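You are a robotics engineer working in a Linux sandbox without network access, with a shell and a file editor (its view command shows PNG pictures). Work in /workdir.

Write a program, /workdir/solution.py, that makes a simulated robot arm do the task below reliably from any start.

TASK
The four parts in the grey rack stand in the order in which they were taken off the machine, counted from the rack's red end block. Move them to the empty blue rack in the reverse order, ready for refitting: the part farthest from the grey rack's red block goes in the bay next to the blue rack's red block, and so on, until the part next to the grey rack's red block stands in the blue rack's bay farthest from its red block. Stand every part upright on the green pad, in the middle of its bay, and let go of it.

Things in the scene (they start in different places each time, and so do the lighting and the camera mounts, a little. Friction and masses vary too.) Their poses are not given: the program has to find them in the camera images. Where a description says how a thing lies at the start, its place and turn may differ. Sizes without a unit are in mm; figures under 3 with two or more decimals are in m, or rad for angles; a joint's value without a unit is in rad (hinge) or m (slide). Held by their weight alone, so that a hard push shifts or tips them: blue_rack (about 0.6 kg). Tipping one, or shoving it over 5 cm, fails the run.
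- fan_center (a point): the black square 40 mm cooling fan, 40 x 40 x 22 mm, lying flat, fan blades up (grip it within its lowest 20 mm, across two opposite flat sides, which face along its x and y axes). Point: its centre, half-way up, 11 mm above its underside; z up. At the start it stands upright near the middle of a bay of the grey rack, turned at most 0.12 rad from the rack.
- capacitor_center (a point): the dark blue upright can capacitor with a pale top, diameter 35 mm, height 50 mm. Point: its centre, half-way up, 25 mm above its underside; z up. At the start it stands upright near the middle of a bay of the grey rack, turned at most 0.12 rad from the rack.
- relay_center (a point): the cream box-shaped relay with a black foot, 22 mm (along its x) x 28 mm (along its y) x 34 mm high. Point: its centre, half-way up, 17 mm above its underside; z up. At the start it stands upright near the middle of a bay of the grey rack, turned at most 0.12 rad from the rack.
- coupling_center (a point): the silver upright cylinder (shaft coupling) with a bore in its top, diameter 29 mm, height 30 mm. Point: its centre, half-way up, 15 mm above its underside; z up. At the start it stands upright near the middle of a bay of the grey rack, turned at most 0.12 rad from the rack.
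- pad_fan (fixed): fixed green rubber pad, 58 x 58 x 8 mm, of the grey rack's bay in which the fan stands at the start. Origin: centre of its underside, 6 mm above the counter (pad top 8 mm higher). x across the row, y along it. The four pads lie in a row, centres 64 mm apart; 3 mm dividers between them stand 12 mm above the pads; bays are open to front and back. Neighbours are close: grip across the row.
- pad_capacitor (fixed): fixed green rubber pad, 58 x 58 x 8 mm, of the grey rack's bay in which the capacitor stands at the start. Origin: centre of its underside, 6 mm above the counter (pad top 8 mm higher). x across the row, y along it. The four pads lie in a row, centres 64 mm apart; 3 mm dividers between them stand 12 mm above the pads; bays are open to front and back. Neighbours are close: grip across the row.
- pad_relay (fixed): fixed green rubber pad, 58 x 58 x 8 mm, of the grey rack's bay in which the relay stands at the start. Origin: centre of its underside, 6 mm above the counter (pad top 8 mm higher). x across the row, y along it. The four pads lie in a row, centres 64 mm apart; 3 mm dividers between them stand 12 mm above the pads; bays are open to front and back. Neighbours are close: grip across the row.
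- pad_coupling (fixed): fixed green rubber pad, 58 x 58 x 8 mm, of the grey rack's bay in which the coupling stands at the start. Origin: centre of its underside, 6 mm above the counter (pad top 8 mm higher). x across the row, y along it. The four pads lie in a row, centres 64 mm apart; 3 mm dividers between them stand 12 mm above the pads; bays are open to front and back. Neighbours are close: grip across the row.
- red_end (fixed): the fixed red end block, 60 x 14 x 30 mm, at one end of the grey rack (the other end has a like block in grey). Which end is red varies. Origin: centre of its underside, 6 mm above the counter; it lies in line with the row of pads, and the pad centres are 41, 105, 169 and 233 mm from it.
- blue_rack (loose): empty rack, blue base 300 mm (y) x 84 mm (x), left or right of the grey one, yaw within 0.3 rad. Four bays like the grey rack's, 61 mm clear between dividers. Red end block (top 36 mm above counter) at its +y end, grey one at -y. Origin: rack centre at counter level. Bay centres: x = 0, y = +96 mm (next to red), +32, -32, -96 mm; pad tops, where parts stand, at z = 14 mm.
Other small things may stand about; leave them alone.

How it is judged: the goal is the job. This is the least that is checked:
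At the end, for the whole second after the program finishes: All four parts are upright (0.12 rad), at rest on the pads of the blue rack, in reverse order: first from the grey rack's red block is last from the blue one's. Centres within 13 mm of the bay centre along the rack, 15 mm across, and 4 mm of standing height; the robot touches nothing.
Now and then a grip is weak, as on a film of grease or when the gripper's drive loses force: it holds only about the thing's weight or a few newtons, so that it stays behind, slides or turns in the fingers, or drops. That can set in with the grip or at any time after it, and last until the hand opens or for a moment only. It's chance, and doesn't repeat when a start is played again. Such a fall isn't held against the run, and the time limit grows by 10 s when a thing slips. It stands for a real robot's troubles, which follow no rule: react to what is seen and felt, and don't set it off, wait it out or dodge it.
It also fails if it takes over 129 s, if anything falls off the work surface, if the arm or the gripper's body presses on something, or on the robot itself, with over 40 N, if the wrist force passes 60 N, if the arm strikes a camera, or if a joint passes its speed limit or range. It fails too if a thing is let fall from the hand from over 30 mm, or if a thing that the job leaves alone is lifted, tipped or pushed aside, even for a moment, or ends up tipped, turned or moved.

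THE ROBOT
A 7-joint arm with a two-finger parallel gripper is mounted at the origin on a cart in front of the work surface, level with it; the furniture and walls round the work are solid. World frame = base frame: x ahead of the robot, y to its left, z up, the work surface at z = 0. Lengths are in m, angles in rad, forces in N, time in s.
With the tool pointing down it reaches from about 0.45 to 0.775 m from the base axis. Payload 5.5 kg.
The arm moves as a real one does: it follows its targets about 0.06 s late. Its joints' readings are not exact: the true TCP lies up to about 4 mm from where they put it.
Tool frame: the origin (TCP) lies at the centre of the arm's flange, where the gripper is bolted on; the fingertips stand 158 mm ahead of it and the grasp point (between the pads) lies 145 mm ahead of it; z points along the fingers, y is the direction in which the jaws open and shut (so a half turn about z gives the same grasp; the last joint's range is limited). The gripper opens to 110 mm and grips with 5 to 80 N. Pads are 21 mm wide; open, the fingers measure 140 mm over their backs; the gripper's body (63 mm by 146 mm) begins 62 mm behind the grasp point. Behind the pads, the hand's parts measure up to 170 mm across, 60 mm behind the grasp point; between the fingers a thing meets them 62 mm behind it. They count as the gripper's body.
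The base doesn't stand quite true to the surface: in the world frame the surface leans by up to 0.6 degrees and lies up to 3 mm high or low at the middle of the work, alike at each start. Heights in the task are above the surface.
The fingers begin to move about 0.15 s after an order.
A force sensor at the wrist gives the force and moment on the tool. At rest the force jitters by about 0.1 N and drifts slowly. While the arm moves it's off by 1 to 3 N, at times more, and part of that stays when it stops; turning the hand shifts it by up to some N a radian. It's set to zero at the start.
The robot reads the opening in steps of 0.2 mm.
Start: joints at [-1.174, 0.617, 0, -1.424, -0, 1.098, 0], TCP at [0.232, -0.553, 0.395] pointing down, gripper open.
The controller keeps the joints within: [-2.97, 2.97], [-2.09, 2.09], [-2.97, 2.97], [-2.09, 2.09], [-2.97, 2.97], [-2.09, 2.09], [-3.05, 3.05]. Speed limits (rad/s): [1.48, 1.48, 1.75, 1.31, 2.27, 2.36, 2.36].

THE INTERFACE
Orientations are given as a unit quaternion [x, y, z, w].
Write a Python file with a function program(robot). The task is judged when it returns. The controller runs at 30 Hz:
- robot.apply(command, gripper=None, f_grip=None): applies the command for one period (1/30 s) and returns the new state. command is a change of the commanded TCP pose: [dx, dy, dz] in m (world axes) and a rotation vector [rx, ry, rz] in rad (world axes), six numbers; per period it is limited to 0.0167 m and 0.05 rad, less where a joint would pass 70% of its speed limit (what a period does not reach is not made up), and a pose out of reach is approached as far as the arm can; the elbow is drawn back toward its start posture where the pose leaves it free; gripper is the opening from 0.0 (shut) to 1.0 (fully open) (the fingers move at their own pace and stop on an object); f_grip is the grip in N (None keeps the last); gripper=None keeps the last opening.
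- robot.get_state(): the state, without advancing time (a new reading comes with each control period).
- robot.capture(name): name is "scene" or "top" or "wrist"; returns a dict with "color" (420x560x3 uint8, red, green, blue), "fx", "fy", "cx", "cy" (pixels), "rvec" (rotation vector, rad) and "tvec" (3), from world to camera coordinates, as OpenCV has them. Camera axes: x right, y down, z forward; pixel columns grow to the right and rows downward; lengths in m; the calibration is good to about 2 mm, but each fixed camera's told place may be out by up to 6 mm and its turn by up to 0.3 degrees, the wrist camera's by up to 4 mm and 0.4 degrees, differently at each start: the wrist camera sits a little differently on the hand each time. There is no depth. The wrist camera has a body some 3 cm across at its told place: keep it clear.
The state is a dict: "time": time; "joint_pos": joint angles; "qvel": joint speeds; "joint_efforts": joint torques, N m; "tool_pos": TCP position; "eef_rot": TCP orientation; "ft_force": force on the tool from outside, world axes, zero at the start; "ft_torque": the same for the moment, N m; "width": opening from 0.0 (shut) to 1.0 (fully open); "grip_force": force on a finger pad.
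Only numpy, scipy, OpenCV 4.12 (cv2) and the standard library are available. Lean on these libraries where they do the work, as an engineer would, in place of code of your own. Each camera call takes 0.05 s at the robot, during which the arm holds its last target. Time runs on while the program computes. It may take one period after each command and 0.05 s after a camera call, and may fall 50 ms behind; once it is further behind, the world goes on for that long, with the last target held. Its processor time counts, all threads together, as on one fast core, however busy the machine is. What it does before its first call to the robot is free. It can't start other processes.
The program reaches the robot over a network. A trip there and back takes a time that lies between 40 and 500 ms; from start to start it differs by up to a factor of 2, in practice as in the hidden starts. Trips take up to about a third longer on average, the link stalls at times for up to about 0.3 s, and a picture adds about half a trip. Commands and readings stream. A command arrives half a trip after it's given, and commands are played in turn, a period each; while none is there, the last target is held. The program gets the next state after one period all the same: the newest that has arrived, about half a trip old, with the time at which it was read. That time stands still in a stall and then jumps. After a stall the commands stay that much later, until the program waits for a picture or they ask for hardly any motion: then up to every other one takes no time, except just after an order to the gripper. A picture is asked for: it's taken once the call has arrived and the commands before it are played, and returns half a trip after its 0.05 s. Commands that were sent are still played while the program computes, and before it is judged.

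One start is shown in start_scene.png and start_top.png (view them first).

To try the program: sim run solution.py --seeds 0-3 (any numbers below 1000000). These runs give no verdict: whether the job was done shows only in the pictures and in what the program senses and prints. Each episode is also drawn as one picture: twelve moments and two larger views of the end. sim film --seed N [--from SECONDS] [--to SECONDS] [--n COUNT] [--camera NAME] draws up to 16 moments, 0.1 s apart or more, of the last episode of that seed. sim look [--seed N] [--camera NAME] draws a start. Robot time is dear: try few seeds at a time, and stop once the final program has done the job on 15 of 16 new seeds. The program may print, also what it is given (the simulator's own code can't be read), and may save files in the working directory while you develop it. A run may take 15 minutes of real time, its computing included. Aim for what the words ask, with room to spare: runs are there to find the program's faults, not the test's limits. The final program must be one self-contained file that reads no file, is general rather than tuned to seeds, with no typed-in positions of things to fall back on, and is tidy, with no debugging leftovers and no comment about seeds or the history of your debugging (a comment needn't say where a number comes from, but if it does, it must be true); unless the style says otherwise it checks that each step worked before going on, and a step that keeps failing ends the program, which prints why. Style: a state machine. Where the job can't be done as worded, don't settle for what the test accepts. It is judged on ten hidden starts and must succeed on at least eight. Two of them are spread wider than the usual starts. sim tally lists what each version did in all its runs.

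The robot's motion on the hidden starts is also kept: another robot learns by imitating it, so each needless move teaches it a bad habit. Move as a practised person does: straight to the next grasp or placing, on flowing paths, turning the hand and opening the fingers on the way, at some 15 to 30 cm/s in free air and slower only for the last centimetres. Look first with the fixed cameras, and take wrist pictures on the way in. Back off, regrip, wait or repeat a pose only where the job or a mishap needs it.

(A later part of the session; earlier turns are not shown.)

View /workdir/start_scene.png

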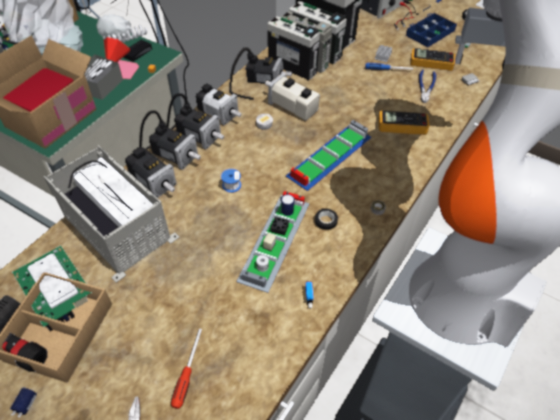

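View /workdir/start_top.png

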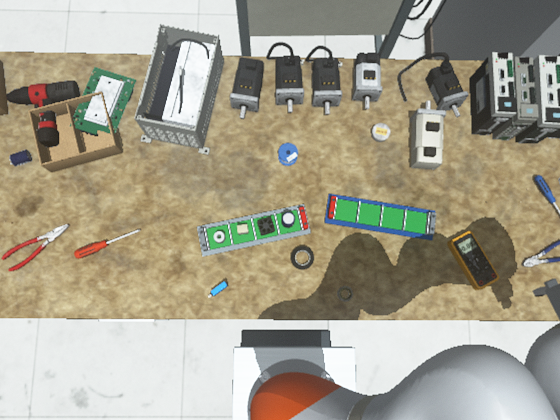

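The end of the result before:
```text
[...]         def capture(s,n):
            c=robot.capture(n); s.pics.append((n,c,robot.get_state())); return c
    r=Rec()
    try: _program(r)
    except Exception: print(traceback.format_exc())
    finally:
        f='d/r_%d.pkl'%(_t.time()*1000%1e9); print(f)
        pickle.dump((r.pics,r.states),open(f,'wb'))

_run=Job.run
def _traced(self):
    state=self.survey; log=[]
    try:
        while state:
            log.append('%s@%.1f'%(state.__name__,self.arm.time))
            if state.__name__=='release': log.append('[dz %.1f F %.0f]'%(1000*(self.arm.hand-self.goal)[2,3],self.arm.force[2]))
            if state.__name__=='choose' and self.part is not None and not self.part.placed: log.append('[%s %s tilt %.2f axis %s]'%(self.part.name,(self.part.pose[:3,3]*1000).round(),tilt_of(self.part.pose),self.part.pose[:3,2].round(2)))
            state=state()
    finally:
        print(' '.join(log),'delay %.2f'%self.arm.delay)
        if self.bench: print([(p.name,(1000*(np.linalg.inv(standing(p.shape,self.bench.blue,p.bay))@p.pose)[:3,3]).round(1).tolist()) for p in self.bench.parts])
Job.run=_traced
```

```bash
cd /workdir && sed -n 1,110p p1.py; sed -n 250,282p p3.py; sim tally | tail -30
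```

```text
"""Move four parts from the grey rack to the blue rack, in reverse order.

The top camera finds the racks. Wrist pictures, matched against the known shapes, give the exact
poses of racks and parts and check every step. `Job` is the state machine that does the work.
Lengths are in m. A pose is a 4x4 matrix. The hand's pose is that of its grasp point.
"""
import collections
import copy
import itertools

import cv2
import numpy as np
from scipy import ndimage
from scipy.optimize import linear_sum_assignment
from scipy.spatial import cKDTree
from scipy.spatial.transform import Rotation, Slerp

cv2.setNumThreads(1)

DT = 1 / 30
UP = np.array([0.0, 0.0, 1.0])

# Hand
GRASP_AHEAD = 0.145      # flange to grasp point
TIP_AHEAD = 0.013        # grasp point to fingertips
MAX_OPENING = 0.110
GRIP_FORCE = 15.0        # N: ample for these parts, and they slide in the fingers before the wrist is overloaded
FINGER_ROOM = 0.022      # how much wider than a part the fingers open
TIP_ROOM = 0.005         # kept under the fingertips
WRIST_ZOOM = 1.01        # on the wrist camera's told focal length: makes seen heights match felt ones

# Arm
SPEED, SLOW_SPEED, ACCELERATION = 0.28, 0.06, 0.9
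TURN_SPEED, LEAN_SPEED = 1.0, 0.5      # rad/s
TOUCH_FORCE, BUMP_FORCE = 6.0, 14.0      # N
WRIST_BEHIND = 0.271     # grasp point to the centre of the wrist
INNER_REACH = 0.423      # the elbow's stop keeps the wrist this far from the base axis
JOINT_RANGE = np.array([2.97, 2.09, 2.97, 2.09, 2.97, 2.09, 3.05])
JOINT_SPEED = np.array([1.48, 1.48, 1.75, 1.31, 2.27, 2.36, 2.36])

# Racks, in a rack's own frame: x across the row, y along it, z up from the counter
BAY_Y = np.array([-0.096, -0.032, 0.032, 0.096])
PAD_HALF = 0.0285        # as a pad shows in pictures
PAD_TOP, BASE_TOP = 0.014, 0.006
DIVIDER_TOP, BLOCK_TOP, BLOCK_Y = 0.026, 0.036, 0.137

# Job
HOVER = 0.022            # height above its place at which a carried part is looked at
HEADROOM = 0.025         # kept above whatever the hand passes over
LOOK_HEIGHT = 0.16       # of the grasp point, when looking for one part
MAX_LEAN = 0.85          # of the hand, when it rights a fallen part on the counter
BAY_LEAN = 0.3           # of the hand, when it stands a part in a bay
GOOD_FIT = 0.6           # the least score at which a shape counts as seen
CLEAR_FIT = 0.78         # a score that leaves no need to try other poses
MAX_TRIES = 6


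class Failure(Exception):
    """The job cannot go on."""


# ---------------------------------------------------------------- geometry

def pose(position=(0, 0, 0), rotvec=(0, 0, 0)):
    """One pose, or a stack of them, from positions and rotation vectors."""
    position, rotvec = np.broadcast_arrays(np.asarray(position, float), np.asarray(rotvec, float))
    out = np.zeros(position.shape[:-1] + (4, 4))
    out[..., :3, :3] = Rotation.from_rotvec(rotvec.copy()).as_matrix()
    out[..., :3, 3] = position
    out[..., 3, 3] = 1
    return out


def nudged(base, steps):
    """`base` shifted by steps[..., :3] and turned about its own origin by steps[..., 3:]."""
    steps = np.asarray(steps, float)
    out = pose(rotvec=steps[..., 3:]) @ base
    out[..., :3, 3] = base[..., :3, 3] + steps[..., :3]
    return out


def raised(base, height):
    return nudged(base, [0, 0, height, 0, 0, 0])


def transform(frame, points):
    return np.asarray(points) @ frame[:3, :3].T + frame[:3, 3]


def yaw_of(frame):
    return np.arctan2(frame[1, 0], frame[0, 0])


def tilt_of(frame):
    return np.arccos(np.clip(frame[..., 2, 2], -1, 1))


def angle_between(first, second):
    return Rotation.from_matrix(first[:3, :3].T @ second[:3, :3]).magnitude()


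def grid(*axes):
    return np.array(list(itertools.product(*axes)), float)


def ramp(value, zero, one):
    return np.clip((value - zero) / (one - zero), 0, 1)


# ---------------------------------------------------------------- pictures
        return sorted(fits, key=lambda fit: -fit[1])


def least_height(lean):
    """How high the grasp point must stay for the fingertips of a leaning hand to clear the ground."""
    return TIP_AHEAD * np.cos(lean) + 0.014 * abs(np.sin(lean)) + TIP_ROOM


def within_reach(point):
    """The point, moved along its radius into the ring in which the hand can point down."""
    radius = np.linalg.norm(point[:2])
    return np.r_[point[:2] * np.clip(radius, INNER_REACH, 0.72) / radius, point[2]]


def round_the_base(start, goal):
    """A point to pass if the straight way between two poses comes too close to the base; else none."""
    line = np.linspace(start[:3, 3], goal[:3, 3], 21)
    radii = np.linalg.norm(line[:, :2], axis=1)
    if radii.min() > min(INNER_REACH + 0.02, radii[0], radii[-1]) - 1e-3:
        return []
    return [np.r_[line[10, :2] / radii[10] * (radii[0] + radii[-1]) / 2, line[10, 2]]]


# ---------------------------------------------------------------- the state machine

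class Job:
    """Each state is a method that does one step, checks it, and returns the next state.

    survey -> read -> choose -> reach -> grip -> carry -> check_hold -> lower -> release -> choose
    ... -> finish. After a mishap the way leads through locate (with search or measure) back to choose.
    """

    def __init__(self, robot):
version 1, probe.py: 1 runs, on seeds 1; peak wrist force 4 N, highest fall 0 mm, largest shift of a thing to be left alone 0 mm
version 2, probe.py: 3 runs, on seeds 1-3; peak wrist force 2 N, highest fall 0 mm, largest shift of a thing to be left alone 0 mm
version 3, dev.py: 3 runs, on seeds 1-3; peak wrist force 34 N, highest fall 0 mm, largest shift of a thing to be left alone 0 mm
version 4, dev.py: 4 runs, on seeds 4-7; peak wrist force 29 N, highest fall 0 mm, largest shift of a thing to be left alone 0 mm
version 5, devdrop.py: 3 runs, on seeds 8-10; peak wrist force 63 N, highest fall 37 mm, largest shift of a thing to be left alone 0 mm
version 6, devdrop.py: 2 runs, on seeds 8-9; peak wrist force 64 N, highest fall 24 mm, largest shift of a thing to be left alone 0 mm
version 7, devdrop.py: 3 runs, on seeds 10-12; peak wrist force 36 N, highest fall 53 mm, largest shift of a thing to be left alone 0 mm
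version 8, dev.py: 4 runs, on seeds 107,118,126,136; peak wrist force 34 N, highest fall 0 mm, largest shift of a thing to be left alone 0 mm
version 9, probe2.py: 40 runs, on seeds 100-139; peak wrist force 0 N, highest fall 0 mm, largest shift of a thing to be left alone 0 mm
version 10, dev.py: 2 runs, on seeds 125-126; peak wrist force 29 N, highest fall 0 mm, largest shift of a thing to be left alone 0 mm
version 11, devdrop.py: 2 runs, on seeds 13,110; peak wrist force 32 N, highest fall 43 mm, largest shift of a thing to be left alone 0 mm
version 12, solution.py as it stands: 16 runs, on seeds 200-215; peak wrist force 56 N, highest fall 0 mm, largest shift of a thing to be left alone 0 mm
```

```bash
cd /workdir && cat > tip.py <<'E'

_grip=Job.grip
def grip(self):
    arm=self.arm
    if self.part.name in('fan','coupling'):
        arm.hold(0.6); t0=arm.target; f0=arm.force; z=None
        room=self.bench.clearance(t0,self.room,self.bench.obstacles(self.part,things=False))
        for s in np.arange(0,0.009,0.0015*DT):
            arm.step(raised(t0,-s))
            if (arm.force-f0)[2]>3: z=(arm.hand-t0)[2,3]; break
        print(self.part.name,'believed room %.1f'%(1000*room),'felt',None if z is None else round(-1000*z,1),'cmd %.1f'%(1000*s))
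        for t in trajectory(arm.target,[],t0): arm.step(t)
    return _grip(self)
Job.grip=grip
E
cat p1.py p2.py p3.py wrap.py tip.py > devtip.py && sim run devtip.py --seeds 208,13,203 2>&1 | cut -c1-900
```

```text
seed 208: ran (54.85 s, 0.68 s of it while the program computed)
  peaks (forces smoothed over 0.04 s; joint_speed as a share of its limit): {'wrist_N': 27.01, 'joint_speed': 0.41}
  printed:
    from the grey rack's red block: relay, fan, coupling, capacitor
    9.6 s: the relay stands in its bay
    fan believed room 5.0 felt None cmd 8.9
    23.3 s: the fan stands in its bay
    coupling believed room 5.0 felt 2.6 cmd 3.1
    29.9 s: the coupling has moved in the fingers
    29.9 s: the grip on the coupling went weak
    34.0 s: the coupling is not yet standing in its bay
    coupling believed room 5.0 felt 2.6 cmd 2.9
    45.4 s: the coupling stands in its bay
    52.3 s: the capacitor stands in its bay
    53.4 s: done
    survey@0.0 read@0.0 choose@3.7 reach@3.7 grip@5.1 carry@5.5 check_hold@7.5 lower@7.8 release@9.1 [dz -1.7 F 11] choose@9.6 reach@9.6 grip@12.1 carry@19.4 check_hold@21.4 lower@21.7 release@22.8 [dz -0.7 F 17] choose@23.3 reach@23.3 grip@25.8 carry@29.3 check_hold@29.6 lower@29.9 release@33.5 [dz 1.1 F -0] choose@34.0 [coupling [518. 192.  26.] tilt 0.00 axis [0. 0. 1.]] locate@34.0 choose@37.1 [coupling [517. 190.  26.] tilt 0.00 axis [0. 0. 1.]] reach@37.1 grip@38.2 carry@41.3 check_hold@43.4 lower@43.7 release@44.9 [dz -1.0 F 23] choose@45.4 reach@45.4 grip@48.0 carry@48.4 check_hold@50.5 lower@50.7 release@51.8 [dz -0.8 F 19] choose@52.3 finish@52.3 delay 0.13
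    [('relay', [0.0, 0.1, 0.0]), ('fan', [0.1, -0.6, 0.0]), ('coupling', [0.1, -1.2, 0.0]), ('capacitor', [-0.2, -1.8, 0.0])]
    d/r_218951090.pkl
seed 13: ran (37.63 s, 0.23 s of it while the program computed)
  peaks (forces smoothed over 0.04 s; joint_speed as a share of its limit): {'wrist_N': 24.32, 'joint_speed': 0.45}
  printed:
    from the grey rack's red block: fan, capacitor, coupling, relay
    fan believed room 5.0 felt 2.5 cmd 2.8
    10.2 s: the fan stands in its bay
    16.3 s: the capacitor stands in its bay
    coupling believed room 5.0 felt 3.6 cmd 4.0
    26.8 s: the coupling stands in its bay
    35.1 s: the relay stands in its bay
    36.2 s: done
    survey@0.0 read@0.0 choose@2.3 reach@2.3 grip@3.9 carry@7.0 check_hold@8.4 lower@8.7 release@9.7 [dz -0.8 F 23] choose@10.2 reach@10.2 grip@12.1 carry@12.5 check_hold@14.3 lower@14.7 release@15.8 [dz -0.9 F 13] choose@16.3 reach@16.3 grip@18.6 carry@22.6 check_hold@25.1 lower@25.4 release@26.4 [dz 0.2 F 18] choose@26.8 reach@26.8 grip@29.7 carry@30.1 check_hold@33.1 lower@33.4 release@34.6 [dz -2.0 F 1] choose@35.1 finish@35.1 delay 0.12
    [('fan', [-0.0, -0.6, -0.0]), ('capacitor', [0.2, 0.2, -0.0]), ('coupling', [0.2, -0.3, -0.0]), ('relay', [0.0, 0.7, -0.0])]
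    d/r_218914741.pkl
seed 203: ran (41.58 s, 0.4 s of it while the program computed)
  peaks (forces smoothed over 0.04 s; joint_speed as a share of its limit): {'wrist_N': 29.07, 'joint_speed': 0.42}
  printed:
    from the grey rack's red block: coupling, fan, capacitor, relay
    8.6 s: the relay stands in its bay
    14.7 s: the capacitor stands in its bay
    fan believed room 5.0 felt None cmd 8.9
    28.9 s: the fan stands in its bay
    coupling believed room 5.0 felt 1.8 cmd 2.0
    38.9 s: the coupling stands in its bay
    40.1 s: done
    survey@0.0 read@0.0 choose@3.8 reach@3.8 grip@5.3 carry@5.6 check_hold@6.9 lower@7.1 release@8.1 [dz -0.1 F 27] choose@8.6 reach@8.6 grip@10.5 carry@10.9 check_hold@12.7 lower@13.2 release@14.2 [dz -0.2 F 21] choose@14.7 reach@14.7 grip@17.0 carry@24.3 check_hold@26.7 lower@27.0 release@28.2 [dz -1.1 F 21] choose@28.9 reach@28.9 grip@31.6 carry@34.2 check_hold@37.0 lower@37.2 release@38.5 [dz -2.0 F 17] choose@38.9 finish@38.9 delay 0.15
    [('relay', [0.0, 0.7, 0.0]), ('capacitor', [0.1, -0.3, 0.0]), ('fan', [0.3, -0.6, 0.0]), ('coupling', [0.1, -1.2, 0.0])]
    d/r_218914183.pkl
seed 13 drawn, picture: /workdir/pics/film_86_13.png
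seed 203 drawn, picture: /workdir/pics/film_86_203.png
seed 208 drawn, picture: /workdir/pics/film_86_208.png
3 run
```

```bash
cd /workdir && cat tr.py; python tr.py d/r_218951090.pkl 28.3 34.5 3; sim film --seed 208 --from 28.5 --to 37 --n 12
```

```text
import sys,pickle,numpy as np
np.set_printoptions(precision=1,suppress=True)
pics,st=pickle.load(open(sys.argv[1],'rb'))
for s,g,c in st[::int(sys.argv[4]) if len(sys.argv)>4 else 1]:
    if float(sys.argv[2])<s['time']<float(sys.argv[3]): print('%.2f'%s['time'],s['tool_pos']*1000,'w %.1f gf %.1f'%(s['width']*110,s['grip_force']),s['ft_force'],'g %.2f'%g,c[:3]*1000)
28.41 [517.7 191.7 171.4] w 51.0 gf 0.6 [-0.5  0.   1.5] g 0.46 [ 0.   0.  -0.1]
28.51 [517.7 191.7 171.4] w 51.0 gf 0.9 [-0.4 -0.9  2.1] g 0.46 [ 0.  0. -0.]
28.62 [517.7 191.7 171.4] w 51.0 gf 3.8 [-2.5 -0.6  8. ] g 0.46 [0.  0.  0.4]
28.71 [517.7 191.7 171.3] w 51.0 gf 6.3 [-4.2 -1.2 12.9] g 0.46 [0.  0.  0.6]
28.82 [517.7 191.7 171.3] w 51.0 gf 8.8 [-5.8 -1.7 18. ] g 0.46 [0. 0. 0.]
28.91 [517.7 191.7 171.7] w 51.0 gf 0.0 [ 0.1  0.4 -0.2] g 0.00 [0. 0. 0.]
29.02 [517.7 191.7 173.4] w 51.0 gf 0.0 [-0.5  0.4  1. ] g 0.00 [0. 0. 0.]
29.11 [517.7 191.7 174. ] w 51.0 gf 0.0 [-0.1  0.   0.5] g 0.00 [0. 0. 0.]
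29.19 [517.7 191.7 174. ] w 48.0 gf 0.0 [-0.2  0.   0.2] g 0.00 [0. 0. 0.]
29.31 [517.7 191.7 174. ] w 28.6 gf 15.0 [-0.1 -0.   0.4] g 0.00 [0.  0.  0.2]
29.40 [517.7 191.7 174. ] w 28.6 gf 15.0 [-0.   0.2  0.3] g 0.00 [0.  0.  1.6]
29.52 [517.7 191.7 174. ] w 28.9 gf 2.7 [-0.3 -0.1 -0.3] g 0.00 [0.  0.  3.4]
29.62 [517.6 191.7 175.1] w 28.9 gf 2.0 [ 0.4 -0.2 -1.9] g 0.00 [0.  0.  0.9]
30.35 [517.7 191.7 191.8] w 28.6 gf 2.0 [-0.   0.4  0.3] g 0.00 [ 0.  -0.2 -0.1]
30.45 [517.7 191.7 191.7] w 28.6 gf 2.0 [0.2 1.  0.5] g 0.00 [ 0.  -1.6 -0.3]
30.56 [517.6 190.1 191.1] w 28.6 gf 2.0 [-0.7  1.   0.3] g 0.00 [ 0.1 -2.3 -0.4]
30.65 [517.8 185.  190.2] w 28.6 gf 2.0 [-0.5  0.9  1. ] g 0.00 [ 0.1 -2.  -0.3]
30.75 [518.  178.5 189.2] w 28.6 gf 2.0 [-0.5  0.4 -0.1] g 0.00 [ 0.1 -2.  -0.4]
30.86 [518.2 172.1 188.1] w 28.6 gf 2.0 [0.7 0.5 0.7] g 0.00 [ 0.1 -1.9 -0.4]
30.95 [518.3 166.7 187. ] w 28.9 gf 2.0 [-0.6  0.7  0.3] g 0.00 [ 0.  -1.9 -0.5]
31.05 [518.5 161.  185.7] w 28.9 gf 2.0 [-0.6 -0.4  0.5] g 0.00 [ 0.  -1.8 -0.5]
31.14 [518.6 155.9 184.3] w 28.9 gf 2.0 [-0.3  0.4  0.1] g 0.00 [ 0.  -1.9 -0.6]
31.26 [518.8 149.4 182.3] w 28.9 gf 2.0 [0.4 0.1 0.3] g 0.00 [ 0.  -1.9 -0.7]
31.35 [518.9 144.3 180.6] w 28.9 gf 2.0 [-0.6  1.  -0.7] g 0.00 [ 0.  -1.9 -0.8]
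31.46 [519.1 138.3 178.3] w 28.9 gf 2.0 [0.1 0.3 0.4] g 0.00 [ 0.1 -1.9 -0.9]
31.55 [519.2 133.1 176.2] w 28.9 gf 2.0 [-0.1  0.9  0.4] g 0.00 [ 0.1 -1.9 -1. ]
31.65 [519.4 127.4 173.5] w 28.9 gf 2.0 [0.3 0.5 0.2] g 0.00 [ 0.1 -2.  -1.1]
31.75 [519.5 121.5 170.5] w 28.9 gf 2.0 [0.1 0.3 0.6] g 0.00 [ 0.1 -2.  -1.2]
31.86 [519.7 115.1 166.9] w 28.9 gf 2.0 [0.1 0.2 1. ] g 0.00 [ 0.1 -2.1 -1.4]
31.95 [519.9 109.5 163.4] w 28.9 gf 2.0 [-0.1  0.6  0.7] g 0.00 [ 0.1 -2.1 -1.5]
32.05 [520.  103.2 159.2] w 28.9 gf 2.0 [1.1 0.5 0.4] g 0.00 [ 0.1 -2.  -1.7]
32.15 [520.2  97.  154.5] w 28.9 gf 2.0 [0.1 0.5 0.9] g 0.00 [ 0.1 -2.  -1.8]
32.25 [520.4  90.9 149.5] w 28.9 gf 2.0 [ 0.1 -0.5 -0.3] g 0.00 [ 0.1 -1.9 -1.9]
32.35 [520.5  85.  144.1] w 28.9 gf 2.0 [-0.5  0.1 -0.2] g 0.00 [ 0.1 -1.9 -2. ]
32.46 [520.7  78.7 137.9] w 28.9 gf 2.0 [-0.1 -0.3 -0.1] g 0.00 [ 0.  -1.9 -2.2]
32.56 [520.8  73.1 131.7] w 28.9 gf 2.0 [0.5 0.7 0.4] g 0.00 [ 0.  -1.7 -2.1]
32.66 [521.   67.4 124.8] w 28.9 gf 2.0 [0.2 1.  0.2] g 0.00 [ 0.  -0.3 -0.4]
32.76 [521.1  63.3 119.7] w 28.9 gf 2.0 [-0.1  0.  -1.4] g 0.00 [ 0.   0.  -0.2]
32.83 [521.1  62.7 118.6] w 28.9 gf 2.0 [-0.1  0.8  0.3] g 0.00 [ 0.   0.  -0.2]
32.95 [521.1  62.7 118.1] w 28.9 gf 2.0 [-0.1  0.8  0.3] g 0.00 [ 0.   0.  -0.2]
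33.05 [521.1  62.8 117.5] w 28.9 gf 2.0 [-0.2  0.8  0.5] g 0.00 [ 0.   0.  -0.2]
33.16 [521.1  62.8 116.9] w 28.9 gf 2.0 [-0.2  0.3  0.2] g 0.00 [ 0.   0.  -0.2]
33.24 [521.1  62.8 116.4] w 28.9 gf 2.0 [0.  0.4 0.1] g 0.00 [ 0.   0.  -0.2]
33.35 [521.1  62.8 115.7] w 28.9 gf 2.0 [-0.1  0.7 -0.1] g 0.00 [ 0.   0.  -0.2]
33.46 [521.1  62.8 115.1] w 28.9 gf 2.0 [-0.3  0.7  0.2] g 0.00 [ 0.   0.  -0.2]
33.55 [521.1  62.8 114.5] w 28.9 gf 3.3 [-0.3 -0.   3. ] g 0.46 [0. 0. 0.]
33.64 [521.1  62.9 114.3] w 28.9 gf 5.0 [-0.3 -0.2  9.7] g 0.46 [0. 0. 0.]
33.75 [521.2  62.9 114.3] w 29.9 gf 4.4 [-0.4  0.5  8.9] g 0.46 [0. 0. 0.]
34.06 [520.9  63.  114.2] w 51.0 gf 3.2 [-5.8 -0.2  6.1] g 0.46 [0.  0.  0.4]
34.15 [520.9  63.  114.3] w 51.0 gf 1.8 [-3.3  0.8  3.4] g 0.46 [0.  0.  2.5]
34.25 [521.   62.8 116.2] w 51.0 gf 0.0 [-0.2  0.4  0.7] g 0.46 [0.  0.  5.5]
34.36 [521.   62.7 119.8] w 51.0 gf 0.0 [ 0.6  0.5 -2.9] g 0.82 [0.  0.  6.6]
34.46 [521.   62.7 132.6] w 51.0 gf 0.0 [ 0.1  0.5 -0.5] g 0.82 [-0.   0.2  4.7]
picture: /workdir/pics/part_6_208.png
```

View /workdir/pics/part_6_208.png

```bash
cd /workdir && sed -n 110,520p p1.py; cat show.py lib.py
```

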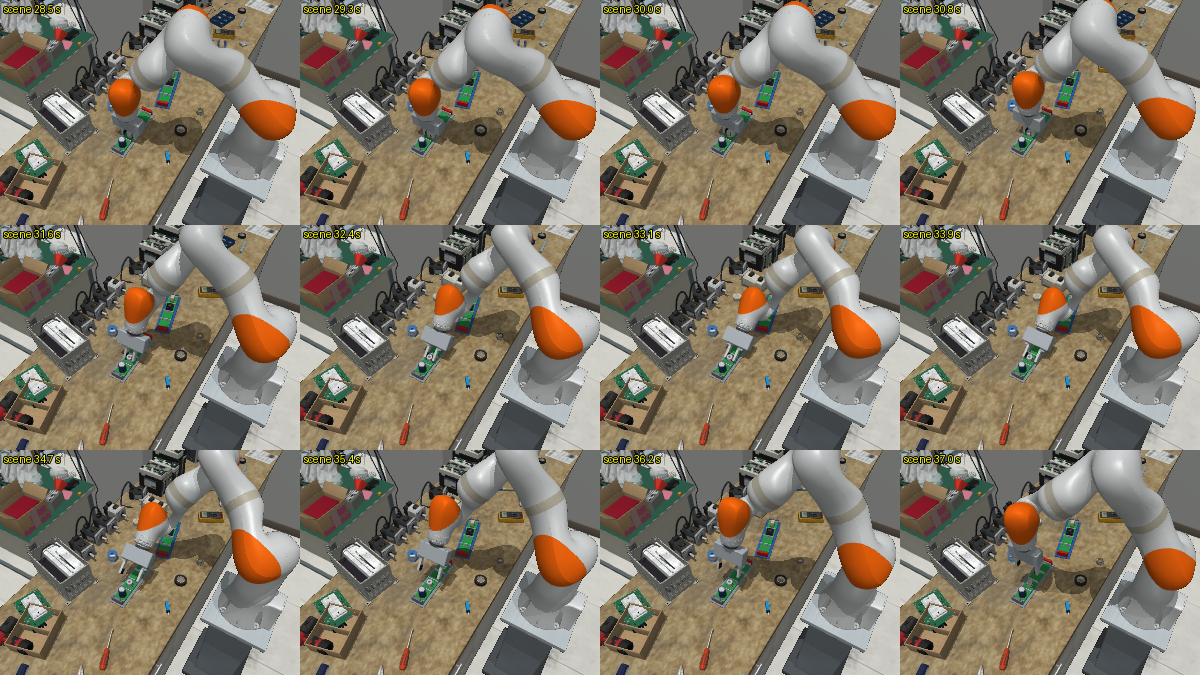

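```text
# ---------------------------------------------------------------- pictures

BLACK, NAVY, CREAM, SILVER = range(4)


class View:
    """A picture with its calibration and the colour maps that shapes are matched against."""

    def __init__(self, shot, zoom=1.0):
        self.intrinsics = np.array([[zoom * shot["fx"], 0, shot["cx"]], [0, zoom * shot["fy"], shot["cy"]], [0, 0, 1]])
        self.camera = np.linalg.inv(pose(np.ravel(shot["tvec"]), np.ravel(shot["rvec"])))
        red, level, blue = cv2.split(cv2.GaussianBlur(shot["color"].astype(np.float32), (3, 3), 0.5))
        self.shade, green = cv2.log(red + 8), cv2.log(level + 8)
        r, b = self.shade - green, cv2.log(blue + 8) - green        # colour ratios change little in shadow
        excess = level - np.maximum(red, blue)
        self.green = ramp(excess, 0, 0.45 * level + 5) * ramp(excess, 12, 22)      # glare tints dark things a little
        spread = np.maximum(np.maximum(red, blue), level) - np.minimum(np.minimum(red, blue), level)
        self.red = ramp(r, 0.5, 0.9)
        self.blue = ramp(b - r, 0.6, 0.9) * ramp(b, 0.1, 0.3)
        self.not_counter = (b - r > -0.17) | (b - r < -0.85) | (r < -0.02) | (r > 0.33)
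        wood = ramp(b - r, -0.34, -0.44) * ramp(r, 0.0, 0.05) * ramp(r, 0.4, 0.3)
        # Edges are steps in `tone`. Pads, rack and counter get one brightness, so shadows on them make none.
        ground = np.maximum(np.maximum(self.green, self.blue), wood)
        tone = [(1 - ground) * (green - 4.9) / 0.35, np.clip(r, -0.5, 0.5) / 0.15, np.clip(b, -0.5, 0.5) / 0.15]
        self.tone = cv2.GaussianBlur(cv2.merge(tone), (3, 3), 0.7)
        neutral = ramp(np.hypot(r, b), 0.17, 0.09)
        self.paint = cv2.merge([        # BLACK, NAVY, CREAM, SILVER
            ramp(level, 120, 75) * ramp(spread, 28, 18) * ramp(b - r, 0.45, 0.3),
            ramp(b - r, 0.2, 0.35) * ramp(b, 0.0, 0.1) * ramp(r, -0.55, -0.42) * ramp(level, 130, 90),
            ramp(b, -0.05, -0.11) * ramp(b - r, -0.42, -0.32) * ramp(abs(r - 0.03), 0.13, 0.07)
            * ramp(level, 45, 65),
            neutral * ramp(level, 35, 65)])
        self.clear = np.ones(level.shape, np.float32)       # 0 where the hand is in the way

    def project(self, points, frames=np.eye(4)):
        """Pixel columns and rows of `points`, which are given in `frames` (one pose or a stack)."""
        matrix = self.intrinsics @ (np.linalg.inv(self.camera) @ frames)[..., :3, :]
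        rays = matrix.astype(np.float32) @ np.c_[points, np.ones(len(points))].T.astype(np.float32)
        depth = np.maximum(rays[..., 2, :], 1e-3)
        return rays[..., 0, :] / depth, rays[..., 1, :] / depth

    def shows(self, shape, where):
        """Whether nearly all of a shape at this pose would be in plain sight."""
        return sample(self.clear, *self.project(shape.spot, where[None])).mean() > 0.9

    def hide(self, corners, frame):
        """Marks what a convex body covers as not to be trusted."""
        hull = cv2.convexHull(np.stack(self.project(corners, frame), -1)).astype(np.int32)
        cv2.fillConvexPoly(self.clear, hull, 0)
        cv2.polylines(self.clear, [hull], True, 0, 4)


def sample(image, u, v):
    return cv2.remap(image, u, v, cv2.INTER_LINEAR, borderMode=cv2.BORDER_CONSTANT, borderValue=0)


def weighted_mean(matches, weights, clear):
    """Mean match of a shape's points. A hidden point counts half, and as a poor match."""
    hidden = 0.5 * (1 - clear)
    return (weights * (clear * matches + hidden * 0.4)).sum(-1) / ((weights * (clear + hidden)).sum(-1) + 1e-9)


def refine(score, start, spread, reaches, count=120):
    """Cross-entropy search for the pose with the best score(poses, reach) near `start`.

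    `spread` is the uncertainty of the six coordinates of `nudged`. `reaches` has an entry a round:
    how many pixels off an edge may be and still count. Returns the pose and its score.
    """
    rng = np.random.default_rng(0)
    mean, cov = np.zeros(6), np.eye(6)
    for reach in reaches:
        steps = rng.multivariate_normal(mean, cov, count)
        steps[0] = mean
        scores = score(nudged(start, steps * spread), reach) - 0.002 * (steps ** 2 * (np.array(spread) > 0)).sum(1)
        elite = steps[np.argsort(-scores)[:count // 7]]
        mean, cov = elite.mean(0), 0.2 * cov + np.cov(elite.T)
    best = nudged(start, mean * spread)
    return best, float(score(best[None], reaches[-1])[0])


# ---------------------------------------------------------------- shapes

class Shape:
    """A box or cylinder about its centre, as points on its edges and painted points on its faces.

    `paint` gives the colour at a point of the surface, in coordinates that run from -1 to 1.
    """

    def __init__(self, name, size, paint, round_=False, bevel=0.0):
        self.name, self.size, self.round = name, np.array(size), round_
        half = self.size / 2
        if round_:
            angles = np.linspace(0, 2 * np.pi, 16, endpoint=False)
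            outline = np.c_[np.cos(angles), np.sin(angles)] * half[:2]
        else:
            cuts = [(0, bevel), (bevel, 0)] if bevel else [(0, 0)]
            outline = np.array([(x, y) * (half[:2] - cut) for x, y in ((1, 1), (-1, 1), (-1, -1), (1, -1))
                                for cut in cuts[::x * y]])
        self.corners = np.array([[x, y, z] for x, y in outline for z in (-half[2], half[2])])
        outline = np.c_[outline, np.zeros(len(outline))]
        sides = np.roll(outline, -1, 0) - outline
        normals = np.cross(sides, UP) / np.linalg.norm(sides, axis=1)[:, None]
        edges, spots = [], []
        for i, (corner, side, normal) in enumerate(zip(outline, sides, normals)):
            per_side = 6 if np.linalg.norm(side) > 0.015 else 1
            for along in (np.arange(per_side) + 0.5) / per_side:
                at = corner + along * side
                for end in (-1, 1):
                    edges.append([at + end * half[2] * UP, side / per_side, normal, end * UP])
                    if i % 2 == 0 or not round_:
                        spots += [(inward * at + end * half[2] * UP, end * UP, inward) for inward in (0.5, 0.8)]
                spots += [(at + z * half[2] * UP, normal, 0.5) for z in (-0.88, -0.3, 0.3, 0.8)]
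            for z in (-0.75, -0.25, 0.25, 0.75):
                edges.append([corner + z * half[2] * UP, half[2] / 2 * UP, normal, normals[i - 1]])
        self.edge, self.edge_run, *self.edge_faces = np.array(edges).transpose(1, 0, 2)
        self.sharp = np.einsum("ij,ij->i", *self.edge_faces) < 0.5
        spots = [spot for spot in spots if paint(spot[0] / half) is not None]
        self.spot, self.spot_normal, self.spot_area = map(np.array, zip(*spots))
        self.spot_paint = np.array([paint(point / half) for point in self.spot])

    def score(self, view, poses, reach):
        """How well the picture shows this shape at each of `poses`, from 0 to 1."""
        eye = (np.linalg.inv(poses) @ view.camera[:, 3])[:, :3]

        def facing(points, normals):
            return eye @ normals.T - np.einsum("ij,ij->i", points, normals)

        first, second = (facing(self.edge, normals) > 0 for normals in self.edge_faces)
        u, v = view.project(self.edge, poses)
        du, dv = np.subtract(view.project(self.edge + self.edge_run, poses), (u, v))
        length = np.hypot(du, dv) + np.float32(1e-6)
        du, dv = du / length * np.float32(reach), dv / length * np.float32(reach)
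        step = sample(view.tone, u + dv, v - du) - sample(view.tone, u - dv, v + du)
        step = np.einsum("ijk,ijk->ij", step, step)
        weight = length * ((first ^ second) + 0.4 * (first & second & self.sharp))
        edges = weighted_mean(step / (step + 1), weight, sample(view.clear, u, v))

        u, v = view.project(self.spot, poses)
        match = sample(view.paint, u, v)[:, np.arange(len(self.spot)), self.spot_paint]
        weight = np.maximum(facing(self.spot, self.spot_normal), 0) * self.spot_area
        faces = weighted_mean(match, weight, sample(view.clear, u, v))
        return 0.6 * edges + 0.4 * faces

    def extent(self, direction):
        """How far the shape reaches from its centre along directions given in its own frame."""
        return (direction @ self.corners.T).max(-1)

    def scorer(self, *views):
        return lambda poses, reach: np.mean([self.score(view, poses, reach) for view in views], 0)


def relay_paint(point):
    """Cream, with a black foot. The middle of its wide faces, where the label is, is left out."""
    if abs(point[0]) > 0.99 and abs(point[1]) < 0.8 and abs(point[2]) < 0.7:
        return None
    return BLACK if point[2] < -0.85 else CREAM


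SHAPES = [
    Shape("fan", (0.040, 0.040, 0.020), lambda p: BLACK, bevel=0.0025),     # its frame, without the hub
    Shape("capacitor", (0.035, 0.035, 0.050), lambda p: SILVER if p[2] > 0.99 else NAVY, round_=True),
    Shape("relay", (0.022, 0.028, 0.034), relay_paint),
    Shape("coupling", (0.029, 0.029, 0.030), lambda p: SILVER, round_=True),
]
FINGER_PAD = Shape("finger pad", (0.021, 0.003, 0.026), lambda p: BLACK)


def hand_boxes(opening):
    """The two fingers and the body as the wrist camera sees them: corner points in the hand's frame."""
    half = opening / 2
    fingers = [grid((-0.011, 0.011), (side * half, side * (half + 0.015)), (-0.075, TIP_AHEAD)) for side in (-1, 1)]
    return fingers + [grid((-0.0315, 0.0315), (-0.085, 0.085), (-0.110, -0.072))]


# The body, the wrist camera and the wrist, for keeping clear of things.
HAND_BULK = [grid((-0.032, 0.032), (-0.085, 0.085), (-0.16, -0.060)),
             grid((-0.102, 0), (-0.026, 0.026), (-0.151, -0.099)),
             grid((-0.07, 0.07), (-0.07, 0.07), (-0.33, -0.16))]


def mount_error(view, hand, opening):
    """The wrist camera's true place less its told one, in the hand's frame, from the finger pads."""
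    pads = [pose((0, side * (opening + 0.0025) / 2, 0)) for side in (-1, 1)]

    def score(hands, reach):
        return np.mean([FINGER_PAD.score(view, hands @ pad, reach) for pad in pads], 0)

    seen, _ = refine(score, hand, [0.0025] * 3 + [0] * 3, (5, 4, 3, 2, 1.5, 1, 1, 1))
    return hand[:3, :3].T @ (hand[:3, 3] - seen[:3, 3])


def fit_rack(view, guess, spread, reaches):
    """A rack's pose and the quality of the fit, from the outlines of its green pads."""
    eye = transform(np.linalg.inv(guess), view.camera[:3, 3])
    runs = np.linspace(-0.023, 0.023, 7)
    points, outward = [], []
    for centre, side in itertools.product(BAY_Y, (-1, 1)):
        z = BASE_TOP if side * eye[0] > PAD_HALF else PAD_TOP
        points += [(side * PAD_HALF, centre + run, z) for run in runs]
        outward += [(side, 0, 0)] * len(runs)
        # Seen from beyond a divider or an end block, the green ends at that one's top edge.
        limits = [(PAD_HALF, PAD_TOP), (0.0305, DIVIDER_TOP), (BLOCK_Y - 0.007 - side * centre, BLOCK_TOP)]
        y, z = min(limits, key=lambda edge: (edge[0] - side * (eye[1] - centre)) / (eye[2] - edge[1]))
        points += [(run, centre + side * y, z) for run in runs]
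        outward += [(0, side, 0)] * len(runs)
    pixel = np.linalg.norm(eye) / view.intrinsics[0, 0]
    points, outward = np.array(points), np.array(outward) * pixel
    clear = sample(view.clear, *view.project(points, guess[None]))[0] > 0.99
    if clear.sum() < 12:
        return guess, 0.0
    points, outward = points[clear], outward[clear]

    def score(poses, reach):
        inside = sample(view.green, *view.project(points - reach * outward, poses))
        outside = sample(view.green, *view.project(points + reach * outward, poses))
        return (inside - outside).mean(1)

    return refine(score, guess, spread, reaches, 160)


def find_racks(view):
    """The grey rack's pose, the blue rack's pose, and at which end (+1 or -1 in y) each is red."""
    cell = 0.002
    x, y = np.mgrid[0.2:0.9:cell, -0.8:0.8:cell]
    u, v = view.project(np.c_[x.ravel(), y.ravel(), np.full(x.size, PAD_TOP)])
    green = (sample(view.green, u.reshape(x.shape), v.reshape(x.shape)) > 0.6).astype(np.uint8)
    rows = cv2.morphologyEx(green, cv2.MORPH_CLOSE, cv2.getStructuringElement(cv2.MORPH_ELLIPSE, (11, 11)))

    def share(colour, rack, xs, ys, z):
        return sample(colour, *view.project(grid(xs, ys, [z]), rack[None])).mean()

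    found = []
    for contour in cv2.findContours(rows, cv2.RETR_EXTERNAL, cv2.CHAIN_APPROX_SIMPLE)[0]:
        (column, row), (length, width), angle = cv2.minAreaRect(contour)
        if length < width:
            length, width, angle = width, length, angle - 90
        if 0.21 < length * cell < 0.29 and 0.04 < width * cell < 0.085:
            guess = pose((x[0, 0] + row * cell, y[0, 0] + column * cell, 0), -np.radians(angle) * UP)
            rack, _ = fit_rack(view, guess, [0.003, 0.005, 0, 0, 0, 0.03], (2, 1.5, 1, 1, 1))
            reds = [share(view.red, rack, np.linspace(-0.02, 0.02, 7), [end * BLOCK_Y], BLOCK_TOP) for end in (-1, 1)]
            if abs(reds[1] - reds[0]) > 0.2:
                blue = share(view.blue, rack, (-0.037, 0.037), np.linspace(-0.12, 0.12, 13), BASE_TOP)
                found.append((blue, rack, 1 if reds[1] > reds[0] else -1))
    if len(found) != 2:
        return None
    (_, grey, grey_red), (_, blue, blue_red) = sorted(found, key=lambda entry: entry[0])
    return grey, blue, grey_red, blue_red


def standing(shape, rack, bay):
    """The pose of a part that stands in the middle of a bay."""
    return rack @ pose((0, BAY_Y[bay], PAD_TOP + shape.size[2] / 2))


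def fit_standing(shape, view, guess, within):
    spread = [within, within, 0, 0, 0, 0 if shape.round else 0.07]
    return refine(shape.scorer(view), guess, spread, (3, 2, 1.5, 1, 1), 80)


def read_row(view, rack):
    """For each bay of a full rack: the shape that stands in it, its pose, and the quality of the fit."""
    offsets = np.linspace(-0.009, 0.009, 7)
    steps = grid(offsets, offsets, [0], [0], [0], [0])
    tries = [[nudged(standing(shape, rack, bay), steps) for shape in SHAPES] for bay in range(4)]
    scores = np.array([[shape.score(view, poses, 2.5) for shape, poses in zip(SHAPES, row)] for row in tries])
    return [(SHAPES[kind], *fit_standing(SHAPES[kind], view, tries[bay][kind][scores[bay, kind].argmax()], 0.002))
            for bay, kind in zip(*linear_sum_assignment(-scores.max(2)))]


def fit_held(shape, view, hand, held):
    """A part's pose in the hand, and whether it has moved from `held`."""
    view = copy.copy(view)      # the fingers hide nothing of what is between them
    view.clear = np.ones_like(view.clear)
    view.hide(hand_boxes(0)[2], hand)

    def score(poses, reach):
        return shape.score(view, hand @ poses, reach)

    # Between the fingers it can slide along x and z and turn about y.
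    seen, quality = refine(score, held, [0.002, 0, 0.003, 0, 0.05, 0], (4, 3, 2, 1.5, 1, 1))
    if quality < CLEAR_FIT:
        tries = nudged(held, grid(np.linspace(-0.012, 0.012, 7), [0], np.linspace(-0.003, 0.033, 10),
                                  [0], np.linspace(-1.5, 1.5, 17), [0]))
        for i in np.argsort(-score(tries, 4))[:5]:
            other, other_quality = refine(score, tries[i], [0.002, 0, 0.003, 0, 0.1, 0], (3, 2, 1.5, 1, 1), 80)
            if other_quality > quality + 0.03:
                seen, quality = other, other_quality
    shift = (seen - held)[:3, 3]
    if abs(shift[2]) > 0.004 or angle_between(seen, held) > 0.08:
        return seen, True
    # One picture tells distance less well than the grip does: keep only the direction in which it is seen.
    sight = transform(np.linalg.inv(hand), view.camera[:3, 3]) - seen[:3, 3]
    return nudged(held, [shift[0] - shift[2] * sight[0] / sight[2], 0, 0, 0, 0, 0]), False


def resting_turns(shape):
    """The ways a shape can rest on a flat surface: standing, on its head, or on a side."""
    headings = np.linspace(0, 2 * np.pi, 20, endpoint=False)
    flat = headings[:1] if shape.round else headings[:10]
    ways = [((0, 0, 0), flat), ((np.pi, 0, 0), flat), ((np.pi / 2, 0, 0), headings)]
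    if shape.size[0] != shape.size[1]:
        ways.append(((0, np.pi / 2, 0), headings))
    return np.concatenate([pose(rotvec=np.outer(yaws, UP)) @ pose(rotvec=tip) for tip, yaws in ways])


def fit_loose(shape, views, guess):
    """A part's pose, free in all six coordinates, and the quality of the fit."""
    return refine(shape.scorer(*views), guess, [0.003, 0.003, 0.004, 0.2, 0.2, 0.2], (4, 3, 3, 2, 2, 1.5, 1, 1))


def top_evidence(shape, view, where):
    """How much the +z face of the fan or the capacitor looks like its top, from 0 to 1; NaN if unseen."""
    height = shape.size[2] / 2
    sight = transform(np.linalg.inv(where), view.camera[:3, 3]) - height * UP
    if sight[2] < 0.22 * np.linalg.norm(sight):
        return np.nan
    angle, radius = grid(np.linspace(0, 2 * np.pi, 56, endpoint=False), shape.size[0] * np.array([0.28, 0.34])).T
    u, v = view.project(np.c_[radius * np.cos(angle), radius * np.sin(angle), np.full(len(angle), height)], where[None])
    if sample(view.clear, u, v).mean() < 0.8:
        return np.nan
    if shape.name == "capacitor":
        return sample(view.paint, u, v)[..., SILVER].mean()
    ring = sample(view.shade, u, v)[0]
    return ramp(abs(np.mean(ring * np.exp(7j * angle))) / (ring.std() + 0.02), 0.1, 0.35)      # seven blades


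def end_like(where, other):
    """`where` or the same pose end for end, whichever points more as `other` does."""
    return where if where[:3, 2] @ other[:3, 2] >= 0 else where @ pose(rotvec=(np.pi, 0, 0))


def right_way_round(shape, views, where):
    """`where`, turned end for end if the pictures speak for that."""
    ways = np.array([where, where @ pose(rotvec=(np.pi, 0, 0))])
    if shape.name == "relay":
        evidence = shape.scorer(*views)(ways, 1.5)
    elif shape.name == "coupling":      # its two ends look alike
        evidence = ways[:, 2, 2].round()
    else:
        evidence = [np.nansum([top_evidence(shape, view, way) - 0.35 for view in views]) for way in ways]
    return ways[np.argmax(evidence)]
import sys,pickle,cv2,numpy as np
pics,st=pickle.load(open(sys.argv[1],'rb'))
sel=[pics[int(i)] for i in sys.argv[2].split(',')] if len(sys.argv)>2 else pics
im=[cv2.putText(c['color'][...,::-1].copy(),'%.1f'%s['time'],(5,20),0,.7,(255,255,0),2) for n,c,s in sel]
while len(im)%3: im.append(im[0]*0)
cv2.imwrite('m.png',np.vstack([np.hstack(im[i:i+3]) for i in range(0,len(im),3)]))
import pickle,glob,sys,time
exec(open('p1.py').read()+open('p2.py').read()+open('p3.py').read())
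import viz
np.set_printoptions(precision=2,suppress=True,linewidth=190)
def hand(s): return pose(s['tool_pos'],Rotation.from_quat(s['eef_rot']).as_rotvec())@pose((0,0,GRASP_AHEAD))
def load(f):
  pics,st=pickle.load(open(f,'rb'))
  top=View(pics[0][1]);G0,B0,gr,br=find_racks(top); V=[]
  for n,c,s in pics[1:]:
    v=View(c,WRIST_ZOOM);H=hand(s);w=s['width']*.11
    if not V: E=mount_error(v,H,w)
    v.camera[:3,3]+=H[:3,:3]@E
    for b in hand_boxes(w): v.hide(b,H)
    v.H,v.w,v.t,v.c=H,w,s['time'],c
    V.append(v)
  G,q=fit_rack(V[0],G0,[.007,.007,.004,0,0,.015],(6,5,4,3,2,1.5,1,1,1,1))
  row=read_row(V[0],G); parts=[Part(s,T,3-i if gr==br else i) for i,(s,T,q) in enumerate(row)]
  sh=np.r_[(G-G0)[:3,3],0,0,0]; top.camera=nudged(top.camera,sh)
  return Bench(G,nudged(B0,sh),parts,top),V,row
def blades(v,T):
    a,r=grid(np.linspace(0,2*np.pi,56,endpoint=False),(.0112,.0136)).T
    u,w=v.project(np.c_[r*np.cos(a),r*np.sin(a),np.full(len(a),.01)],T[None])
    t=sample(v.tone,u,w)[0,:,0]; return abs(np.mean(t*np.exp(7j*a))),t.std()
```

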